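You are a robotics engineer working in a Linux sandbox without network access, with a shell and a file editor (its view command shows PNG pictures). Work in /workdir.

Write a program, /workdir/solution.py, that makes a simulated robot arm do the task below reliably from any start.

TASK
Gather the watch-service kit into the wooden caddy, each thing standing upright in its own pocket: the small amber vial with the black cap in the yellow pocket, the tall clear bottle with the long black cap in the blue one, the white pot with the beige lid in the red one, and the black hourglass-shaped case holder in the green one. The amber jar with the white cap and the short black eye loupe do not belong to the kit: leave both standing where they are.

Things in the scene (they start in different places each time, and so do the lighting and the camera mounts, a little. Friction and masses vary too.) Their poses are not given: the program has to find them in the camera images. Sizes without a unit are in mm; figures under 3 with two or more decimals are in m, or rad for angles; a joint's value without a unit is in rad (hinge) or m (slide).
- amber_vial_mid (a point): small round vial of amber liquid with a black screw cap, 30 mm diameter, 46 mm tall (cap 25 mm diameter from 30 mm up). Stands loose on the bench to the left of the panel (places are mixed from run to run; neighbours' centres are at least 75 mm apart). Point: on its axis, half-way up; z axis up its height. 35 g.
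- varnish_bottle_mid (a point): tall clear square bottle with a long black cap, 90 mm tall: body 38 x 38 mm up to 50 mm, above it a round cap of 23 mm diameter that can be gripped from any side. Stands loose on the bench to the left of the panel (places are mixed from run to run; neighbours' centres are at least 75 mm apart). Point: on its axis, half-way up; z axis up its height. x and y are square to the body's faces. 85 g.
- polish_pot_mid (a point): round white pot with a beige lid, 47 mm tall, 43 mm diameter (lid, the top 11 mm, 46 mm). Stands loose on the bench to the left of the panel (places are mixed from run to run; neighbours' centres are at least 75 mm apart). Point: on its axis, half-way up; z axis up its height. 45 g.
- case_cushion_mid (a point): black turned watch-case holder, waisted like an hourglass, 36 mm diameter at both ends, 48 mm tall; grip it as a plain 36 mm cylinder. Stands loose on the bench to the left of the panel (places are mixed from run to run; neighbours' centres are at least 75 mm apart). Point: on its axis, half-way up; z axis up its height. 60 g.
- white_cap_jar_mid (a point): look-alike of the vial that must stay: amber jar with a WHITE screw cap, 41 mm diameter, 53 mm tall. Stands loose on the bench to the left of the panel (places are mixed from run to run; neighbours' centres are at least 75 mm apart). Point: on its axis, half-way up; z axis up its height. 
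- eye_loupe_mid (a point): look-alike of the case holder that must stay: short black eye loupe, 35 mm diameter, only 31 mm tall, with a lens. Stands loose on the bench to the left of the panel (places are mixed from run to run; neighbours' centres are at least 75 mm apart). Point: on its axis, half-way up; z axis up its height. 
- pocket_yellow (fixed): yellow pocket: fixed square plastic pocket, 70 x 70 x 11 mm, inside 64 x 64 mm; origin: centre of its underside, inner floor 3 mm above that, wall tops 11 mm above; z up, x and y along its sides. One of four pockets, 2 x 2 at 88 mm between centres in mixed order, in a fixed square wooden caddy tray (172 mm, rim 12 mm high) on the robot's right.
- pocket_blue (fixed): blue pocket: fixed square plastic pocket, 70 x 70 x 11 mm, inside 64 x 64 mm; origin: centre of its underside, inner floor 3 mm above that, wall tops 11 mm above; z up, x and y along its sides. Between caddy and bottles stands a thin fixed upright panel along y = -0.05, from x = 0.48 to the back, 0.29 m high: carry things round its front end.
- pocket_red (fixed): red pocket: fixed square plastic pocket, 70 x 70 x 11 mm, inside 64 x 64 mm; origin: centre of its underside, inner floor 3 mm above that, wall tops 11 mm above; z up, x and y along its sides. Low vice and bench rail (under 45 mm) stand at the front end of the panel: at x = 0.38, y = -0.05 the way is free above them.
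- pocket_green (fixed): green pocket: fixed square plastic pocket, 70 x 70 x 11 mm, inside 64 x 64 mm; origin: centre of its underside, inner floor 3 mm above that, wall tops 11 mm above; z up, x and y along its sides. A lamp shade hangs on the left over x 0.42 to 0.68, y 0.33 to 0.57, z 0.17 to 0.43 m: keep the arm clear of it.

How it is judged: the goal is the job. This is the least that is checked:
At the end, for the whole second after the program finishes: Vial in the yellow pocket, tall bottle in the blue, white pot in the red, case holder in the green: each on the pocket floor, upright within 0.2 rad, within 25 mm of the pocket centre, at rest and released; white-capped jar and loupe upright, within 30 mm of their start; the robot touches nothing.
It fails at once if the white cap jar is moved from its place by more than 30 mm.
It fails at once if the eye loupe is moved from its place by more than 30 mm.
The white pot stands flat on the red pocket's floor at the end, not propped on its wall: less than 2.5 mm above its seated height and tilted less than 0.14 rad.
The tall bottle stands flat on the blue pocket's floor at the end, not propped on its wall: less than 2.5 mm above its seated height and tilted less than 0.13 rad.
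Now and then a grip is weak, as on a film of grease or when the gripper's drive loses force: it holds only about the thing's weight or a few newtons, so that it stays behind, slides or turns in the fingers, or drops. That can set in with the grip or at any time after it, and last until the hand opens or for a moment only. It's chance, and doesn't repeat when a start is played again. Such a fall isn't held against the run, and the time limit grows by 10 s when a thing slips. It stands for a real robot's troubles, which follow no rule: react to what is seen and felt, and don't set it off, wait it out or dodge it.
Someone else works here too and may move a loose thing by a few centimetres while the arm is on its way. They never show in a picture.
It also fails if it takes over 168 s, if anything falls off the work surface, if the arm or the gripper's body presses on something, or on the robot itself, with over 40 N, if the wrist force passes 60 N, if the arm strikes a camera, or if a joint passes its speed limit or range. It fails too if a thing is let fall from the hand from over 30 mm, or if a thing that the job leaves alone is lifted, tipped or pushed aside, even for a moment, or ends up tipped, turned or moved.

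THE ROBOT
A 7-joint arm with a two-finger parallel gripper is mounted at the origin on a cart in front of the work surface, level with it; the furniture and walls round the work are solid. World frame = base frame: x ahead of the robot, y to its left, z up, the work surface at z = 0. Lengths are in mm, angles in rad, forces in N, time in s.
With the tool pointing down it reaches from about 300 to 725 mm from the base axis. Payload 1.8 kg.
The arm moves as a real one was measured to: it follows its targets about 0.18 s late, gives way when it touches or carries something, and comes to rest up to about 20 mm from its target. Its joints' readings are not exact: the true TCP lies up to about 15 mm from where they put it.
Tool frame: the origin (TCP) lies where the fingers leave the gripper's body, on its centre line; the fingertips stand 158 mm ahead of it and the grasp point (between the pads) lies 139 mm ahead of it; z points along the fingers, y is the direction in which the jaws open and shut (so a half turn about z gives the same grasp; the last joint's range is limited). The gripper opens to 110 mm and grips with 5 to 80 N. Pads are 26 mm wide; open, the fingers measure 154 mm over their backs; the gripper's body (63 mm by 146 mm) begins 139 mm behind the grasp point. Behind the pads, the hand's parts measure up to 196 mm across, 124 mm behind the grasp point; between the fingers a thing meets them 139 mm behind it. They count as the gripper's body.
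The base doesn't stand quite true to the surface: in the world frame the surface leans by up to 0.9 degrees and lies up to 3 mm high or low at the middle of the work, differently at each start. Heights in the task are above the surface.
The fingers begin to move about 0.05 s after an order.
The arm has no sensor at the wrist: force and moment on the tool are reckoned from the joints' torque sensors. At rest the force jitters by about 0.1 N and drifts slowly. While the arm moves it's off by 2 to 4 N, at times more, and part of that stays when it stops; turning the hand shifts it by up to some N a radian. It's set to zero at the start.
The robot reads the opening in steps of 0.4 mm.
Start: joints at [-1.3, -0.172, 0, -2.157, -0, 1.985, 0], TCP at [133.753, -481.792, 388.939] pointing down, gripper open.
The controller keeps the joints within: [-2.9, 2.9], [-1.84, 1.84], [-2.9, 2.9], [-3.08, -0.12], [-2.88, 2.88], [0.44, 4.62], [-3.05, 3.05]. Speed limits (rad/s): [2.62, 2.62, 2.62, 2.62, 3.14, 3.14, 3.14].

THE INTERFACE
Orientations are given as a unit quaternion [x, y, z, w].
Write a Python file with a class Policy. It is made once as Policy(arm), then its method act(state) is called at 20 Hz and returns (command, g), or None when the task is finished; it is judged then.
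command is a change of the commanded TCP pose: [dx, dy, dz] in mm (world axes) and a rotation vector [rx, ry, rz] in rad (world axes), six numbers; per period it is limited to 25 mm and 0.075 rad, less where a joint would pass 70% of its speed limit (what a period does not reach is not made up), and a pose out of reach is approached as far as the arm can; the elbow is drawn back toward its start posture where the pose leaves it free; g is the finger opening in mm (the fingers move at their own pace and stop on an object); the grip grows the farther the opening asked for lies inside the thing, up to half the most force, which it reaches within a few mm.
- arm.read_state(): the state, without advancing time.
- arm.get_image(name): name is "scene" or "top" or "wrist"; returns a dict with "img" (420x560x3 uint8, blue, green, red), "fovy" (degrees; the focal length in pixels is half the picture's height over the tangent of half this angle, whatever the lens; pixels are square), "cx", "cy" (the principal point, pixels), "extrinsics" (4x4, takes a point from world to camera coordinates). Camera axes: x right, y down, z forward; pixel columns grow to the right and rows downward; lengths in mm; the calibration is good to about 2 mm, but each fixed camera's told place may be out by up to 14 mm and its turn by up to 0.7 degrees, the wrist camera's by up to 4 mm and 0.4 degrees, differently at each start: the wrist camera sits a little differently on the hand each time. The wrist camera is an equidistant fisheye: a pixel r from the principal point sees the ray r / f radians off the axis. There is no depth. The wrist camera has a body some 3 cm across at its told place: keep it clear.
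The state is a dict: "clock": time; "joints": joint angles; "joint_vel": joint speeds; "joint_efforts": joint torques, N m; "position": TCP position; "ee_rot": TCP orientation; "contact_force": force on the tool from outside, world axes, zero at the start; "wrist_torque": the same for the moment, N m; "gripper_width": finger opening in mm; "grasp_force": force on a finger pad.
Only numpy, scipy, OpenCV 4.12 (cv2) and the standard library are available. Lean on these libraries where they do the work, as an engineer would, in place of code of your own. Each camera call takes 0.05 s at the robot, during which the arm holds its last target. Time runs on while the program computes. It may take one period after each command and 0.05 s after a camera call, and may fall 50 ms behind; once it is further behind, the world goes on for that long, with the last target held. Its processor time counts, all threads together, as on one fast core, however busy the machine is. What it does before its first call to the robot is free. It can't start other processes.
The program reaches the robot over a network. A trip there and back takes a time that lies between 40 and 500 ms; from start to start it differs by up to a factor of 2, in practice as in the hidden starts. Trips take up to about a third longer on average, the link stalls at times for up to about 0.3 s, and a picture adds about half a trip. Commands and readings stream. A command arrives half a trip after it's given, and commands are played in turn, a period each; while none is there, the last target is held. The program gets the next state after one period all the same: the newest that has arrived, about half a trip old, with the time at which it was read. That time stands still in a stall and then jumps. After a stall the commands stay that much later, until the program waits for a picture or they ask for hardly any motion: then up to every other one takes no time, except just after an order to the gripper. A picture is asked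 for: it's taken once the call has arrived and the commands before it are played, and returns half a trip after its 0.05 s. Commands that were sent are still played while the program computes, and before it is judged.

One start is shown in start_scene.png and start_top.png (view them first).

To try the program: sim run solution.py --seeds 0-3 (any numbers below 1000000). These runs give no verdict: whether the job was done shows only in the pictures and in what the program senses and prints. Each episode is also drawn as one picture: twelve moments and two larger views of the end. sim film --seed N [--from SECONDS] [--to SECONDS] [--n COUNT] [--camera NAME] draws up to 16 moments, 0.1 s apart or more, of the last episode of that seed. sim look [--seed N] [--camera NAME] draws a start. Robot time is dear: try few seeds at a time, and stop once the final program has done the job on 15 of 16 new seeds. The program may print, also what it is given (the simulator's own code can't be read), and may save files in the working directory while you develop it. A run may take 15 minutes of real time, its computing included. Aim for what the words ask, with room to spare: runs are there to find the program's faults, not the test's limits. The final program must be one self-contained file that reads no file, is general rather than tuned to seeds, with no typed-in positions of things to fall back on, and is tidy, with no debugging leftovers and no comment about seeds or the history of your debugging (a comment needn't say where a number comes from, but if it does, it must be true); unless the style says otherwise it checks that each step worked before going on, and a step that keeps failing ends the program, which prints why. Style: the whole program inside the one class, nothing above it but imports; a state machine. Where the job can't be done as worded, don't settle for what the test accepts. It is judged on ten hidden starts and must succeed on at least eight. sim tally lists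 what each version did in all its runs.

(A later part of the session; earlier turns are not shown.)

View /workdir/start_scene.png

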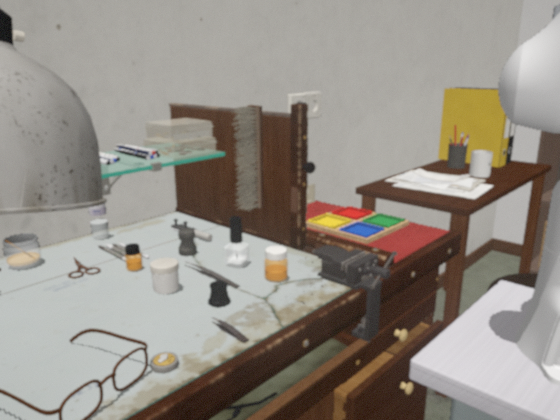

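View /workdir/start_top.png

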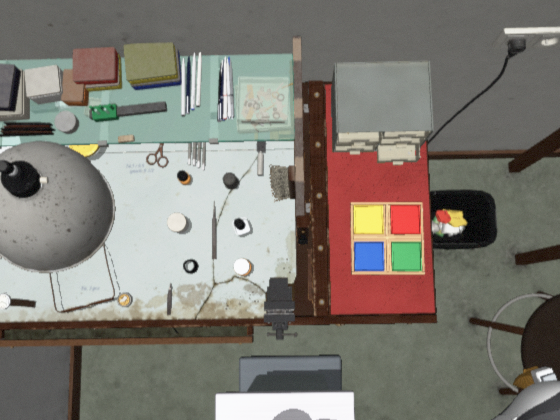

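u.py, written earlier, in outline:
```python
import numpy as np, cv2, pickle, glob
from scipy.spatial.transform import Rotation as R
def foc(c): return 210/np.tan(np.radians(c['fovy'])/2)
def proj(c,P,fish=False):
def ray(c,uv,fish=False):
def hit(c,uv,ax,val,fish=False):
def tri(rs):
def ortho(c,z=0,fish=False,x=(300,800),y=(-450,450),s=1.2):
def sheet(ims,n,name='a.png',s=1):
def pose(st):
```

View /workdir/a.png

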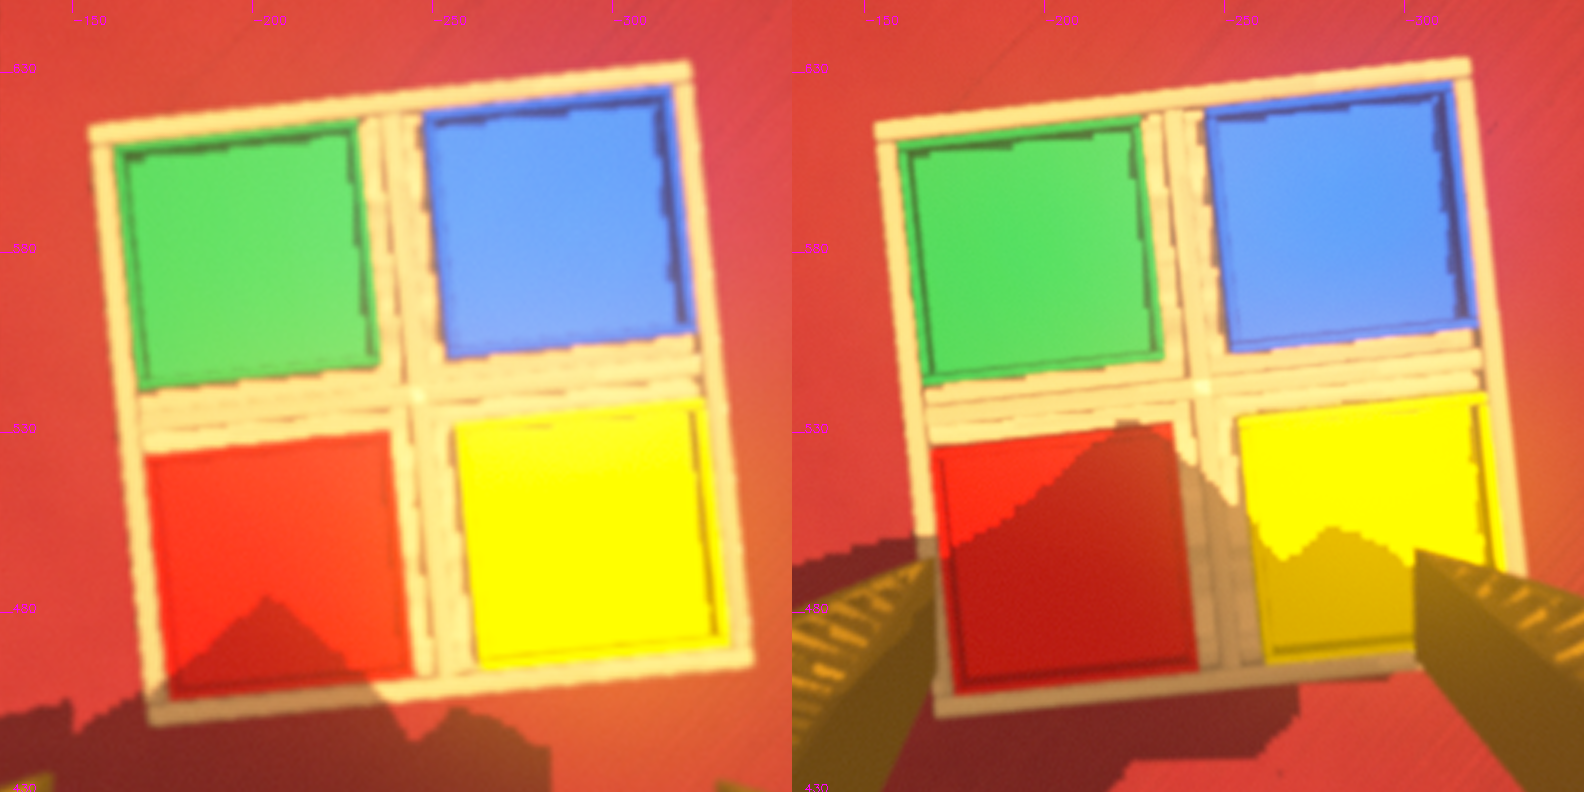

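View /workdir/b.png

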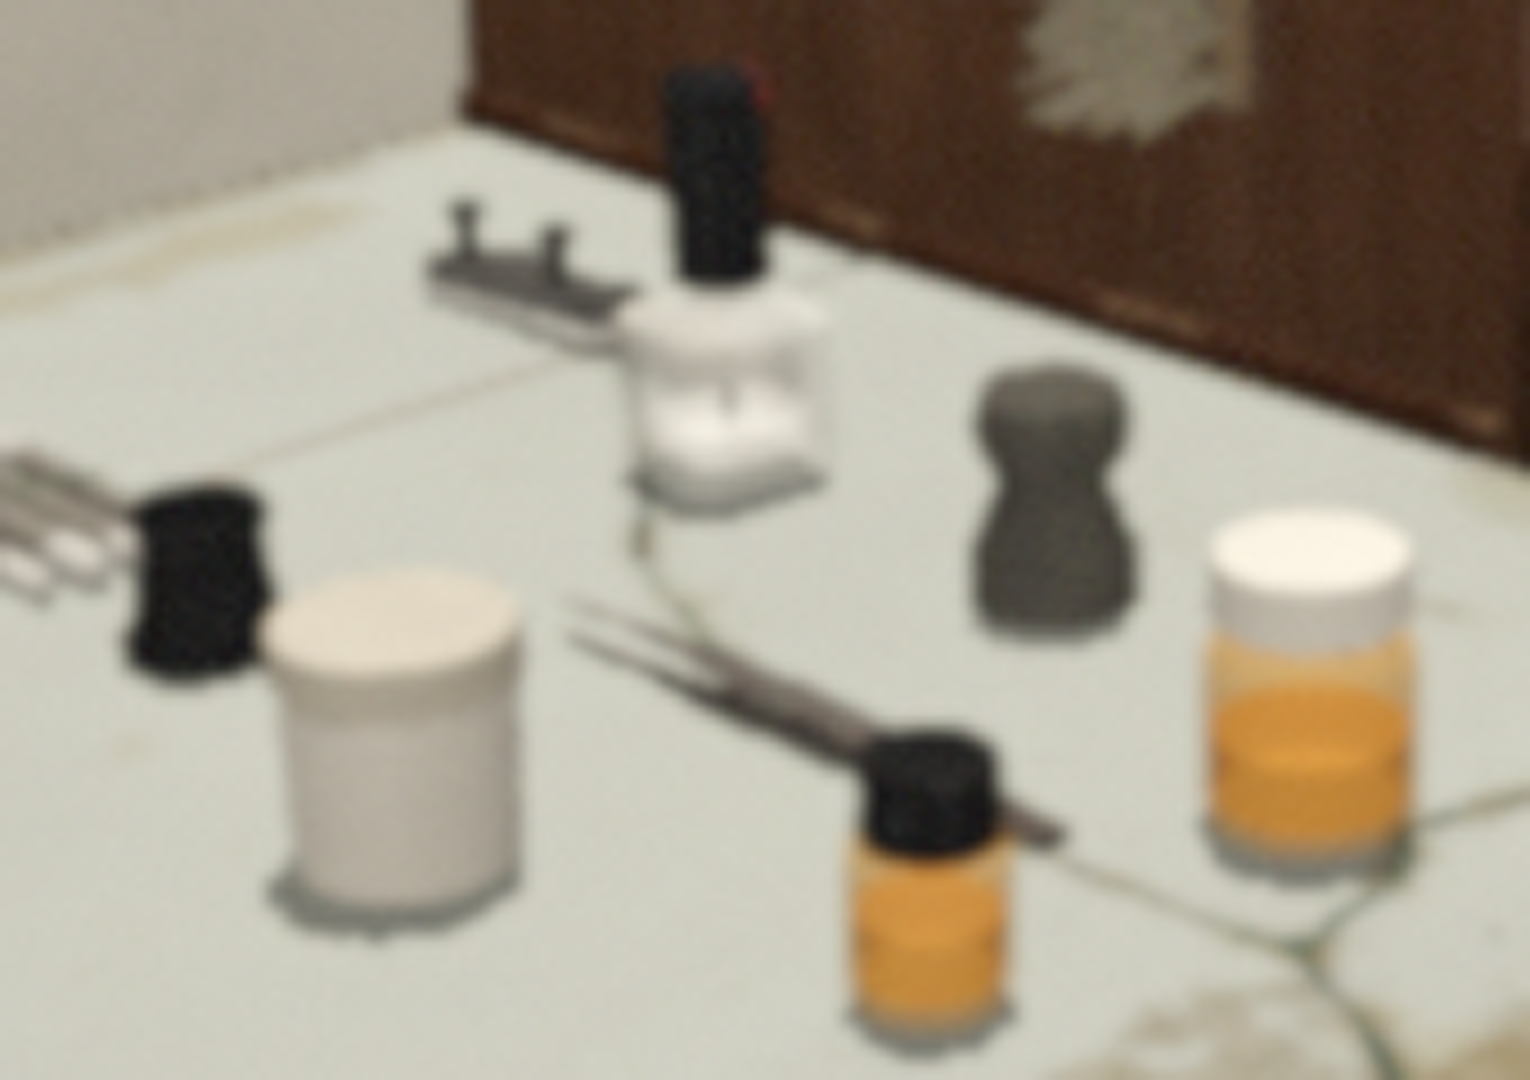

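```bash
cd /workdir; cat > solution.py <<'E'
import itertools
from types import SimpleNamespace

import cv2
import numpy as np
from scipy import ndimage, signal
from scipy.interpolate import BSpline
from scipy.spatial.transform import Rotation


class Policy:
    """Gathers the watch-service kit into the caddy.

    A state machine: each state_* method is a generator that yields one command
    per period and returns the name of the next state. Units are mm, rad, N, s.
    A hand pose is (x, y, z, yaw, lean): the grasp point, the turn about the
    vertical, and the tilt about the jaw axis (positive: fingers point ahead).
    """

    # profile: (height, radius) knots; seams: heights of rims that show inside
    # the outline; shades: (lower shade, height of the change, upper shade);
    # grip: width between the pads; tips: height of the fingertips in a grasp.
    KINDS = {
        "bottle": dict(profile=[(0, 19), (46, 19), (50, 11.5), (90, 11.5)], seams=[50],
                       shades=("pale", 50, "dark"), pocket="blue", grip=23, tips=59),
        "vial": dict(profile=[(0, 15), (28, 15), (30, 12.5), (46, 12.5)], seams=[30],
                     shades=("amber", 30, "dark"), pocket="yellow", grip=30, tips=13),
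        "pot": dict(profile=[(0, 21.5), (35.9, 21.5), (36, 23), (47, 23)], seams=[47],
                    shades=("pale", 36, "pale"), pocket="red", grip=46, tips=15),
        "holder": dict(profile=[(0, 18), (10, 18), (28, 11.5), (39, 17), (48, 16.5)], seams=[],
                       shades=("dark", 24, "dark"), pocket="green", grip=36, tips=14),
        "jar": dict(profile=[(0, 20.5), (40, 20.5), (53, 20.5)], seams=[40, 53],
                    shades=("amber", 40, "pale"), pocket=None),
        "loupe": dict(profile=[(0, 17.5), (4, 17.5), (14, 14), (31, 14)], seams=[],
                      shades=("dark", 31, "any"), pocket=None),
    }
    SHADES = ("dark", "amber", "pale", "any")
    POCKET_HUES = {"yellow": (22, 38), "green": (50, 85), "blue": (95, 125)}
    POCKET_FLOOR = 3.0
    VIEW_STEP = np.radians(3)

    # Keep-out boxes (low corner, high corner) round the fixed furniture.
    FURNITURE = {
        "panel": ((480, -65, -50), (900, -38, 292)),
        "knob": ((470, -78, 165), (500, -45, 200)),
        "brush": ((562, -50, 60), (630, 10, 285)),
        "shelf": ((700, -50, 150), (900, 600, 180)),
        "boxes": ((712, -50, 150), (900, 100, 220)),
        "lamp": ((420, 330, 170), (680, 570, 430)),
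        "vice": ((250, -45, -50), (402, 35, 45)),
        "rail": ((300, -120, -50), (900, -35, 40)),
        "cabinet": ((695, -385, -50), (900, -120, 235)),
        "drawer": ((670, -350, -50), (700, -235, 60)),
    }
    GRID_ORIGIN = np.array([0.0, -650.0, -20.0])
    GRID_SHAPE = (200, 290, 140)
    GRID_STEP = 4.0
    BENCH_AREA = ((360, 690), (10, 330))
    CADDY_AREA = ((350, 680), (-400, -90))

    START_TCP = (133.753, -481.792, 388.939)
    START_YAW = -1.3
    GRASP_DEPTH = 139.0
    SAG = np.array([0.0, 0.0, 7.0])
    CADDY_VIEW = (450, -240, 190, 0, 0.1)
    BENCH_VIEW = (415, 150, 220, 0, 0.3)
    MAX_TRIES = 5

    def __init__(self, arm):
        cv2.setNumThreads(1)
        self.arm = arm
        self.rng = np.random.default_rng(0)
        self.things = [self.make_thing(name, kind) for name, kind in self.KINDS.items()]
        self.free_space = self.make_free_space()
        self.pose = np.array([*self.START_TCP, self.START_YAW, 0.0])
        self.pose[2] -= self.GRASP_DEPTH
        self.sent = (np.array(self.START_TCP), self.axes(self.pose))
        self.trim = np.zeros(3)     # added to targets to cancel sag and friction
        self.opening = 110.0
        self.sensed = None
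        self.mount = None           # told transform from hand to wrist camera
        self.mount_shift = np.zeros(3)
        self.fixed_views = []
        self.caddy = None           # x, y, z, yaw
        self.pockets = {}           # colour -> place in the caddy
        self.floor = 0.0            # height of the bench as the arm reads it
        self.thing = None           # the thing being worked on
        self.grasp = None           # hand pose chosen to take it
        self.held = None            # how it sits in the hand
        self.state = "calibrate"
        self.steps = self.state_calibrate()

    def act(self, state):
        self.sensed = state
        while self.state != "end":
            try:
                return next(self.steps), self.opening
            except StopIteration as result:
                self.state = result.value
                if self.state != "end":
                    self.steps = getattr(self, "state_" + self.state)()
        return None

    # ------------------------------------------------------------------ states
#STATES
    # ------------------------------------------------------------------ pictures

    def make_view(self, shot, wrist):
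        """Camera model, oriented edge fields and shade maps of one picture."""
        image = shot["img"]
        view = SimpleNamespace(
            image=image, wrist=wrist, centre=(shot["cx"], shot["cy"]),
            focal=image.shape[0] / 2 / np.tan(np.radians(shot["fovy"]) / 2),
            turn=shot["extrinsics"][:3, :3], shift=shot["extrinsics"][:3, 3])
        clear = np.ones(image.shape[:2], np.float32)
        if wrist:
            hand = np.linalg.inv(shot["extrinsics"]) @ self.mount
            view.hand_axes, view.hand = hand[:3, :3], hand[:3, 3]
            view.shift = view.shift + self.mount_shift
            clear[368:] = 0
            for side in (-1, 1):
                finger = self.finger_points(self.sensed["gripper_width"], 3) * (1, side, 1)
                pixels = np.stack(self.project(view, view.hand + finger @ view.hand_axes.T), -1)
                cv2.fillConvexPoly(clear, cv2.convexHull(pixels.round().astype(np.int32)), 0)
            clear = cv2.erode(clear, np.ones((5, 5), np.uint8))
        view.eye = -view.turn.T @ view.shift

        smooth = cv2.GaussianBlur(image.astype(np.float32) / 255, (0, 0), 0.7)
        lab = cv2.cvtColor(smooth, cv2.COLOR_BGR2Lab) * np.float32([10, 13, 10])
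        gx, gy = cv2.Sobel(lab, cv2.CV_32F, 1, 0), cv2.Sobel(lab, cv2.CV_32F, 0, 1)
        edges = cv2.Canny(gx.astype(np.int16), gy.astype(np.int16), 50, 110, L2gradient=True) > 0
        cos2, sin2 = (gx * gx - gy * gy).sum(2), 2 * (gx * gy).sum(2)
        view.edges = np.dstack([cos2, sin2]) * (edges / (np.hypot(cos2, sin2) + 1))[..., None]
        view.coarse = self.edge_field(view, clear, 2.2 if wrist else 1.2)
        view.fine = self.edge_field(view, clear, 1.0)

        hue, saturation, value = cv2.split(cv2.cvtColor(smooth, cv2.COLOR_BGR2HSV))
        value = value / np.percentile(value[::4, ::4], 88)
        view.shades = np.clip(np.dstack([
            (0.75 - value) / 0.25,
            (saturation - 0.3) / 0.2 * (abs(hue - 30) < 18) * (value > 0.35),
            np.minimum((value - 0.4) / 0.2, (0.5 - saturation) / 0.15),
            clear]), 0, 1).astype(np.float32) * clear[..., None]
        return view

    @staticmethod
    def edge_field(view, clear, blur):
        """Doubled-angle edge directions spread over `blur` pixels, and what is in sight."""
        spread = cv2.GaussianBlur(view.edges * clear[..., None], (0, 0), blur)
        return np.dstack([spread * np.float32(2.5 * blur), clear])

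    @staticmethod
    def project(view, points):
        """Pixel columns and rows of world points."""
        flat = np.float32(view.turn) @ np.float32(points).reshape(-1, 3).T
        x, y, z = (flat + np.float32(view.shift)[:, None]).reshape(3, *np.shape(points)[:-1])
        if view.wrist:
            off_axis = np.sqrt(x * x + y * y) + 1e-6
            scale = float(view.focal) * np.arctan2(off_axis, z) / off_axis
        else:
            scale = float(view.focal) / z
        return float(view.centre[0]) + scale * x, float(view.centre[1]) + scale * y

    def edge_match(self, view, points, tangents, field, least_seen=0.6):
        """Share of each outline (a row of points) that lies on like-directed edges."""
        u, v = self.project(view, points)
        du, dv = self.project(view, points + tangents)
        du, dv = du - u, dv - v
        cos2, sin2, seen = cv2.split(cv2.remap(field, u, v, cv2.INTER_LINEAR))
        agree = (cos2 * (dv * dv - du * du) - 2 * sin2 * du * dv) / (du * du + dv * dv + 1e-9)
        return ((np.clip(agree, -0.3, 1.2) * seen).sum(1)
                / np.maximum(seen.sum(1), least_seen * u.shape[1]))

    @staticmethod
    def climb(score, start, steps, rounds):
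        """Pattern search; the rows of `steps` are its first strides."""
        pattern = np.array(list(itertools.product((0, -1, 1), repeat=len(steps)))) @ steps
        best = np.array(start, float)
        for _ in range(5 * rounds):
            values = score(best + pattern)
            best = best + pattern[values.argmax()]
            if values.argmax() == 0:
                pattern, rounds = pattern / 2, rounds - 1
                if rounds == 0:
                    break
        return best, values.max()

    @staticmethod
    def grid(area, step, z):
        x, y = np.meshgrid(np.arange(*area[0], step), np.arange(*area[1], step), indexing="ij")
        return np.stack([x, y, np.full(x.shape, z)], -1).astype(float)

    @staticmethod
    def square(half, span, count, centre):
        """Points and tangents along the sides of a level square."""
        sides = np.array([(1, 0, 0), (0, 1, 0), (-1, 0, 0), (0, -1, 0)], float)
        tangents = np.repeat(np.roll(sides, 1, 0), count, 0)
        along = np.tile(np.linspace(-span, span, count), 4)[:, None]
        return np.stack([centre + half * np.repeat(sides, count, 0) + along * tangents, tangents])

    def level_match(self, view, outline, places, field, least_seen):
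        """Edge match of a level outline at places (x, y, z, yaw)."""
        turns = Rotation.from_euler("z", -places[:, 3:]).as_matrix()
        return self.edge_match(view, places[:, None, :3] + outline[0] @ turns,
                               outline[1] @ turns, field, least_seen)

    # ------------------------------------------------------------------ seeing the hand and caddy

    def fit_mount(self, view):
        """Corrects the wrist camera's place by the edges of the open fingers."""
        half = self.sensed["gripper_width"] / 2
        tip = [((x, y, 19), (1, 0, 0)) for y in (-half, half) for x in range(-10, 11, 2)]
        pad = [((x, y, z), (0, 0, 1)) for y in (-half, half) for x in (-13, 13)
               for z in range(-75, 16, 6)]
        points, tangents = np.array(tip + pad, float).transpose(1, 0, 2) @ view.hand_axes.T
        shift = np.zeros(3)
        for blur in (4.0, 2.0, 1.0):
            field = self.edge_field(view, np.ones(view.image.shape[:2], np.float32), blur)
            shift, quality = self.climb(
                lambda s: self.edge_match(view, view.hand + points + (s @ view.turn)[:, None],
                                          tangents, field), shift, np.eye(3) * blur / 2, 3)
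        if quality > 0.4 and np.linalg.norm(shift) < 8:
            self.mount_shift = self.mount_shift + shift

    def find_pockets(self, view):
        """Rough place of the caddy and the order of its colours; red is the fourth corner."""
        ground = self.grid(self.CADDY_AREA, 2, 11)
        flat = cv2.remap(view.image, *self.project(view, ground), cv2.INTER_LINEAR)
        hsv = cv2.cvtColor(flat, cv2.COLOR_BGR2HSV)
        spots = {}
        for colour, (low, high) in self.POCKET_HUES.items():
            mask = cv2.inRange(hsv, (low, 70, 70), (high, 255, 255))
            filled = cv2.GaussianBlur(cv2.blur(mask / 255.0, (35, 35)), (0, 0), 2)
            if filled.max() < 0.45:
                return False
            spots[colour] = complex(*ground.reshape(-1, 3)[filled.argmax(), :2])
        ends = max(itertools.combinations(spots.values(), 2), key=lambda p: abs(p[0] - p[1]))
        middle = sum(ends) / 2
        spots["red"] = 4 * middle - sum(spots.values())
        yaw = np.angle(-sum((spot - middle) ** 4 for spot in spots.values())) / 4
        for colour, spot in spots.items():
            local = (spot - middle) * np.exp(-1j * yaw)
            self.pockets[colour] = 44 * np.sign([local.real, local.imag, 0])
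        self.caddy = np.array([middle.real, middle.imag, 0, yaw])
        return abs(abs(ends[0] - ends[1]) - 88 * np.sqrt(2)) < 15

    def fit_caddy(self, view, reach):
        """Refines the caddy's place within `reach`; tells whether it was seen."""
        outline = np.concatenate([self.square(86, 80, 16, (0, 0, 12))] + [
            self.square(35, 30, 8, place + (0, 0, 11)) for place in self.pockets.values()], 1)

        def score(field):
            return lambda places: self.level_match(view, outline, places, field, 0.3)

        shifts = self.grid([(-reach, reach + 1)] * 2, 2, 0).reshape(-1, 3)
        ray = (view.eye - self.caddy[:3]) / (view.eye[2] - self.caddy[2])
        strides = np.array([(1, 0, 0, 0), (0, 1, 0, 0), (*(3 * ray), 0), (0, 0, 0, 0.012)])
        fits = []
        for rise in (-reach / 3, 0, reach / 3):
            places = self.caddy + np.pad(shifts + rise * ray, ((0, 0), (0, 1)))
            place = places[score(view.coarse)(places).argmax()]
            place, _ = self.climb(score(view.coarse), place, 1.5 * strides, 1)
            fits.append(self.climb(score(view.fine), place, strides, 3))
        place, quality = max(fits, key=lambda fit: fit[1])
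        if quality > 0.35:
            self.caddy = place
        return quality > 0.35

    def pocket_centre(self, thing):
        local = self.pockets[thing.pocket] + (0, 0, self.POCKET_FLOOR)
        return self.caddy[:3] + Rotation.from_euler("z", self.caddy[3]).apply(local)

    # ------------------------------------------------------------------ seeing the things

    def make_thing(self, name, kind):
        thing = SimpleNamespace(name=name, centre=None, axis=np.array([0.0, 0.0, 1.0]),
                                twist=0.0, tries=0, placed=False, **kind)
        thing.square = name == "bottle"
        thing.height = thing.profile[-1][0]
        thing.radius = max(r for _, r in thing.profile) * (1.35 if thing.square else 1)
        looks = [self.appearance(thing, angle)
                 for angle in np.arange(1e-3, np.pi + 0.01, self.VIEW_STEP)]
        thing.outline, thing.tangents, thing.skin, thing.skin_shade = map(np.array, zip(*looks))
        return thing

    def appearance(self, thing, angle):
        """Outline and shaded surface points of a turned thing seen `angle` off its axis."""
        heights, radii = np.array(thing.profile, float).T
        middle = np.array([0, 0, thing.height / 2])
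        eye = middle + 260 * np.array([np.sin(angle), 0, np.cos(angle)])

        def ring(h, r, t):
            return np.stack(np.broadcast_arrays(r * np.cos(t), r * np.sin(t), h), -1).reshape(-1, 3)

        def sight(points):
            return (eye - points) / np.linalg.norm(eye - points, axis=1, keepdims=True)

        def free(points, way):
            reach = way * np.geomspace(0.5, 90, 40)[:, None, None]
            x, y, z = (points + reach * sight(points)).T
            return ~(np.hypot(x, y) < np.interp(z, heights, radii, 0, 0) - 0.15).any(1)

        def spread(weights, count):
            total = np.cumsum(weights)
            return np.searchsorted(total, (np.arange(count) + 0.5) / count * total[-1])

        around = np.linspace(0, 2 * np.pi, 96, endpoint=False)
        points = [ring(heights[:, None], radii[:, None], around)]
        strokes = [ring(0, radii[:, None] * around[1], around + np.pi / 2)]
        h = np.arange(0.5, thing.height)
        r = np.interp(h, heights, radii)
        slope = (np.interp(h + 0.1, heights, radii) - r) / 0.1
        grazing = (r + slope * (eye[2] - h)) / eye[0]
        flank = abs(grazing) < 1
        for side in (-1, 1):
            t = side * np.arccos(grazing[flank])
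            points.append(ring(h[flank], r[flank], t))
            strokes.append(ring(1, slope[flank], t))
        points, strokes = np.vstack(points), np.vstack(strokes)
        shown = free(points, 1) & (free(points, -1) | np.isin(points[:, 2], thing.seams))
        if thing.square and angle < 0.9:
            shown &= points[:, 2] >= thing.seams[0]
        line = spread(shown * np.linalg.norm(np.cross(strokes, sight(points)), axis=1), 56)

        spiral = 2.4 * np.arange(400)
        h = np.linspace(1, thing.height - 1, 400)
        wall = ring(h, np.interp(h, heights, radii), spiral)
        end = -1 if angle < np.pi / 2 else 0
        lid = ring(heights[end], 0.9 * radii[end] * np.sqrt(np.linspace(0, 1, 400)), spiral)
        facing = np.maximum((ring(0, 1, spiral) * sight(wall)).sum(1), 0)
        areas = np.r_[2 * thing.height * facing * free(wall, 1), radii[end] * abs(sight(lid)[:, 2])]
        skin = np.vstack([wall, lid])[spread(areas, 20)]
        lower, change, upper = thing.shades
        shade = np.where(skin[:, 2] < change, self.SHADES.index(lower), self.SHADES.index(upper))
        return (np.float32(points[line] - middle), np.float32(strokes[line]),
                np.float32(skin - middle), shade)

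    def thing_match(self, view, thing, centres, axes, field):
        """How well the thing fits the picture at each centre and axis, from 0 to about 1."""
        axes = np.broadcast_to(axes, centres.shape)
        sight = view.eye - centres
        along = (sight * axes).sum(1)
        front = sight - along[:, None] * axes + 1e-6
        across = np.linalg.norm(front, axis=1)
        front /= across[:, None]
        look = np.rint(np.arctan2(across, along) / self.VIEW_STEP).astype(int)
        frames = np.float32(np.stack([front, np.cross(axes, front), axes], 1))
        centres = np.float32(centres)[:, None]
        skin = self.project(view, centres + thing.skin[look] @ frames)
        shades = cv2.remap(view.shades, *skin, cv2.INTER_LINEAR)
        right = np.take_along_axis(shades, thing.skin_shade[look][..., None], 2).sum((1, 2))
        match = (right / np.maximum(shades[..., 3].sum(1), 8)) ** 2
        likely = match > 0.2
        if likely.any():
            look, frames = look[likely], frames[likely]
            match[likely] *= self.edge_match(view, centres[likely] + thing.outline[look] @ frames,
                                             thing.tangents[look] @ frames, field)
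        return match * likely

    def fit_thing(self, view, thing, centre, axis, depth):
        """Best centre near the given one; with `depth`, its size also sets its distance."""
        strides = [(1, 0, 0), (0, 1, 0)]
        if depth:
            strides.append(4 * (view.eye - centre) / (view.eye[2] - centre[2]))
        for field, rounds in ((view.coarse, 1), (view.fine, 3)):
            centre, quality = self.climb(lambda c: self.thing_match(view, thing, c, axis, field),
                                         centre, np.array(strides), rounds)
        return centre, quality

    def identify(self, view):
        """Finds all six things in a wrist picture, with the fixed cameras as witnesses."""
        def match_maps(seen, step):
            ground = self.grid(self.BENCH_AREA, step, self.floor)
            return np.array([
                self.thing_match(seen, t, ground.reshape(-1, 3) + (0, 0, t.height / 2), t.axis,
                                 seen.coarse).reshape(ground.shape[:2])
                for t in self.things]).clip(0)

        own = match_maps(view, 3)
        votes = 2 * own
        for witness in self.fixed_views:
            maps = match_maps(witness, 3)
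            overlap = sum(signal.correlate(a ** 3, b ** 3, "same") for a, b in zip(own, maps))
            i, j = np.array(overlap.shape) // 2
            near = ndimage.gaussian_filter(overlap, 2)[i - 20:i + 21, j - 20:j + 21]
            offset = np.array(ndimage.maximum_position(near)) - 20
            votes += ndimage.maximum_filter(ndimage.shift(maps, (0, *offset), order=0), (1, 9, 9))
        ground = self.grid(self.BENCH_AREA, 3, self.floor)
        for _ in self.things:
            k, i, j = ndimage.maximum_position(votes)
            if votes[k, i, j] < 1.0:
                return False
            self.things[k].centre = ground[i, j] + (0, 0, self.things[k].height / 2)
            votes[k] = 0
            votes[:, np.linalg.norm(ground - ground[i, j], axis=2) < 45] = 0
        fits = [self.fit_thing(view, t, t.centre, t.axis, True)[0] for t in self.things]
        self.floor = np.median([c[2] - t.height / 2 for c, t in zip(fits, self.things)]
                               + [self.floor] * 2)
        for thing, centre in zip(self.things, fits):
            thing.centre = self.slide(view, centre, self.floor + thing.height / 2)
        return True

    @staticmethod
    def slide(view, point, z):
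        """The point at height z on the same line of sight."""
        return view.eye + (point - view.eye) * (z - view.eye[2]) / (point[2] - view.eye[2])

    def fit_twist(self, view, thing):
        """Adds this picture's evidence on the turn of a square body (as a fourfold angle)."""
        outline = np.concatenate([self.square(half, 12, 7, (0, 0, z - thing.height / 2))
                                  for half, z in ((19, 2), (19, 24), (19, 44))], 1)
        turns = np.linspace(0, np.pi / 2, 30, endpoint=False)
        places = np.c_[np.tile(thing.centre, (len(turns), 1)), turns]
        match = self.level_match(view, outline, places, view.coarse, 0.6)
        thing.twist += (match * np.exp(4j * turns)).mean()
E
cat > states.txt <<'E'

    def state_calibrate(self):
        yield 0

    @staticmethod
    def axes(poses):
        """Rotation matrices of hand poses."""
        yaw, lean = poses[..., 3], poses[..., 4]
        cy, sy, cl, sl = np.cos(yaw), np.sin(yaw), np.cos(lean), np.sin(lean)
        rows = [cy * cl, sy, cy * sl, sy * cl, -cy, sy * sl, sl, 0 * cy, -cl]
        return np.stack(rows, -1).reshape(*np.shape(yaw), 3, 3)

    @staticmethod
    def finger_points(opening, tip):
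        """Corners along one finger and its carrier, in the hand frame."""
        backs = ((19, tip), (-15, max(tip, 18)), (-45, 30), (-75, 37), (-100, 43), (-124, 43))
        return np.array([(x, opening / 2 + y, z) for z, back in backs
                         for y in (0, back) for x in (-13, 13)], float)
    def make_free_space(self): return 0
E
cat > t1.py <<'E'
from u import *
import time
src=open('solution.py').read().replace('#STATES',open('states.txt').read());exec(src)
def draw(P,v,im,t,c,a,col=(0,0,255),s=1):
    sight=v.eye-c;al=sight@a;f=sight-al*a;n=np.linalg.norm(f);f/=n;k=int(round(np.arctan2(n,al)/P.VIEW_STEP))
    u,w=P.project(v,c+t.outline[k]@np.array([f,np.cross(a,f),a]))
    for x,y in zip(u,w): cv2.circle(im,(int((x+.5)*s),int((y+.5)*s)),1,col,-1)
if __name__=='__main__':
  log,pics=pickle.load(open(glob.glob('d/p1*')[0],'rb'))
  t0=time.time();P=Policy(None);print('init',time.time()-t0)
  T=pose(pics[0]['st']);T[:3,3]+=139*T[:3,2];P.mount=pics[0]['wrist']['extrinsics']@T
  def V(i):
    P.sensed=pics[i]['st'];return P.make_view(pics[i]['wrist'],True)
  for i in (0,1,3,6,8,11):
    P.mount_shift=np.zeros(3);t0=time.time();v=V(i);t1=time.time();P.fit_mount(v);print(P.mount_shift,t1-t0,time.time()-t1)
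  P.fixed_views=[P.make_view(pics[0][n],False) for n in('top','scene')]
  print(P.find_pockets(P.fixed_views[0]),P.caddy,P.pockets)
  for i in (1,2,3):
    v=V(i);t0=time.time();print(P.fit_caddy(v,45 if i==1 else 12),P.caddy,time.time()-t0)
  v=V(6);t0=time.time();print(P.identify(v),P.floor,time.time()-t0)
  ims=[];vs={i:V(i) for i in (5,6,7,8,9,10,12)}
  for t in P.things:
    print(t.name,t.centre)
    for i,v in vs.items():
      g=P.grid([(-20,20)]*2,2,0).reshape(-1,3)+t.centre
      c,q=P.fit_thing(v,t,g[P.thing_match(v,t,g,t.axis,v.coarse).argmax()],t.axis,True)
      t.twist=0
      if t.square: c0=t.centre;t.centre=c;P.fit_twist(v,t);t.centre=c0
      print('   ',i,c,round(q,2),np.angle(t.twist)/4,abs(t.twist))
      im=cv2.resize(v.image,None,fx=3,fy=3,interpolation=cv2.INTER_CUBIC);draw(P,v,im,t,c,t.axis,s=3)
      u=np.clip(np.array(P.project(v,c[None])).ravel(),0,[559,419])*3;ims.append(cv2.getRectSubPix(im,(240,240),tuple(u)))
  sheet(ims,7)
  sheet([(np.abs(v.edges).sum(2)>0).astype('u1')*255 for v in [vs[6],vs[8]]+P.fixed_views],2,'b.png')
E
OMP_NUM_THREADS=1 python3 t1.py
```

View /workdir/a.png

View /workdir/b.png

```text
init 0.44347691535949707
[-2.125  1.5   -1.75 ] 0.1536116600036621 0.011565446853637695
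[-2.125  1.875 -1.625] 0.030925989151000977 0.01144099235534668
[-2.125  1.625 -1.25 ] 0.024338722229003906 0.011930227279663086
[-2.125  2.    -1.75 ] 0.02734065055847168 0.01258230209350586
[-2.25   1.625 -1.375] 0.027425289154052734 0.01218867301940918
[-2.125  2.    -2.75 ] 0.023801326751708984 0.012394189834594727
True [ 531.    -216.       0.       0.104] {'yellow': array([-44., -44.,   0.]), 'green': array([44., 44.,  0.]), 'blue': array([ 44., -44.,   0.]), 'red': array([-44.,  44.,   0.])}
True [ 541.95  -248.697   -2.25     0.104] 0.08123135566711426
True [ 542.986 -246.106   -4.25     0.104] 0.015056610107421875
True [ 540.806 -253.504   -1.       0.095] 0.014454126358032227
True -16.0 0.38118672370910645
bottle [661.645  72.774  29.   ]
    5 [663.178  62.937   8.   ] 0.8 -0.279583676993006 0.05356868693305486
    6 [658.687  74.257  35.   ] 0.82 -0.38930443151693866 0.11384777403345962
    7 [655.113  74.218  38.   ] 0.95 -0.4836324322157063 0.041322513074657063
    8 [641.645  52.774  29.   ] 0.0 0.0 0.0
    9 [637.669  96.982  38.   ] 0.09 -0.6947884899012359 0.007948510936192777
    10 [641.645  52.774  29.   ] 0.0 0.0 0.0
    12 [659.507  74.065  38.   ] 0.87 -0.3915212397029401 0.08480601527931346
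vial [441.855 214.175   7.   ]
    5 [432.971 210.733 -45.   ] 0.89 0.0 0
    6 [439.937 216.796 -14.   ] 0.8 0.0 0
    7 [428.862 214.865 -13.   ] 0.88 0.0 0
    8 [436.695 220.739  -9.   ] 0.84 0.0 0
    9 [446.651 200.888 -18.   ] 0.75 0.0 0
    10 [450.061 216.555  -9.   ] 0.74 0.0 0
    12 [443.439 214.042   6.   ] 0.07 0.0 0
pot [555.381 243.48    7.5  ]
    5 [554.335 233.307  13.5  ] 0.94 0.0 0
    6 [556.56  244.676   1.5  ] 0.86 0.0 0
    7 [548.465 243.508  -7.5  ] 0.49 0.0 0
    8 [553.635 244.01   10.5  ] 0.93 0.0 0
    9 [557.689 237.924  13.5  ] 0.87 0.0 0
    10 [560.075 243.54   13.5  ] 0.75 0.0 0
    12 [557.085 244.121   1.5  ] 0.78 0.0 0
holder [376.27    9.223   8.   ]
    5 [407.969  19.23   88.   ] 0.33 0.0 0
    6 [362.109  -9.841 -44.   ] 0.36 0.0 0
    7 [356.27  -10.777   8.   ] 0.0 0.0 0
    8 [383.089  13.135  23.   ] 0.3 0.0 0
    9 [356.27  -10.777   8.   ] 0.0 0.0 0
    10 [380.161 -16.71    6.   ] 0.58 0.0 0
    12 [393.648   9.698  43.   ] 0.36 0.0 0
jar [441.279 115.188  10.5  ]
    5 [431.472 104.698 -40.5  ] 0.84 0.0 0
    6 [438.283 111.12  -21.5  ] 0.75 0.0 0
    7 [430.039 111.367  -0.5  ] 0.77 0.0 0
    8 [434.559 116.113 -11.5  ] 0.88 0.0 0
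    9 [444.937  99.337  -2.5  ] 0.89 0.0 0
    10 [450.807 109.091 -12.5  ] 0.89 0.0 0
    12 [436.643 109.469 -20.5  ] 0.83 0.0 0
loupe [555.07   72.027  -0.5  ]
    5 [550.635  76.629  52.5  ] 0.82 0.0 0
    6 [546.905  81.638  36.5  ] 0.69 0.0 0
    7 [548.494  76.76   13.5  ] 0.83 0.0 0
    8 [564.164  69.082 -31.5  ] 0.57 0.0 0
    9 [544.022  86.885  35.5  ] 0.58 0.0 0
    10 [535.07   52.027  -0.5  ] 0.0 0.0 0
    12 [565.111  48.171 -66.5  ] 0.66 0.0 0
```

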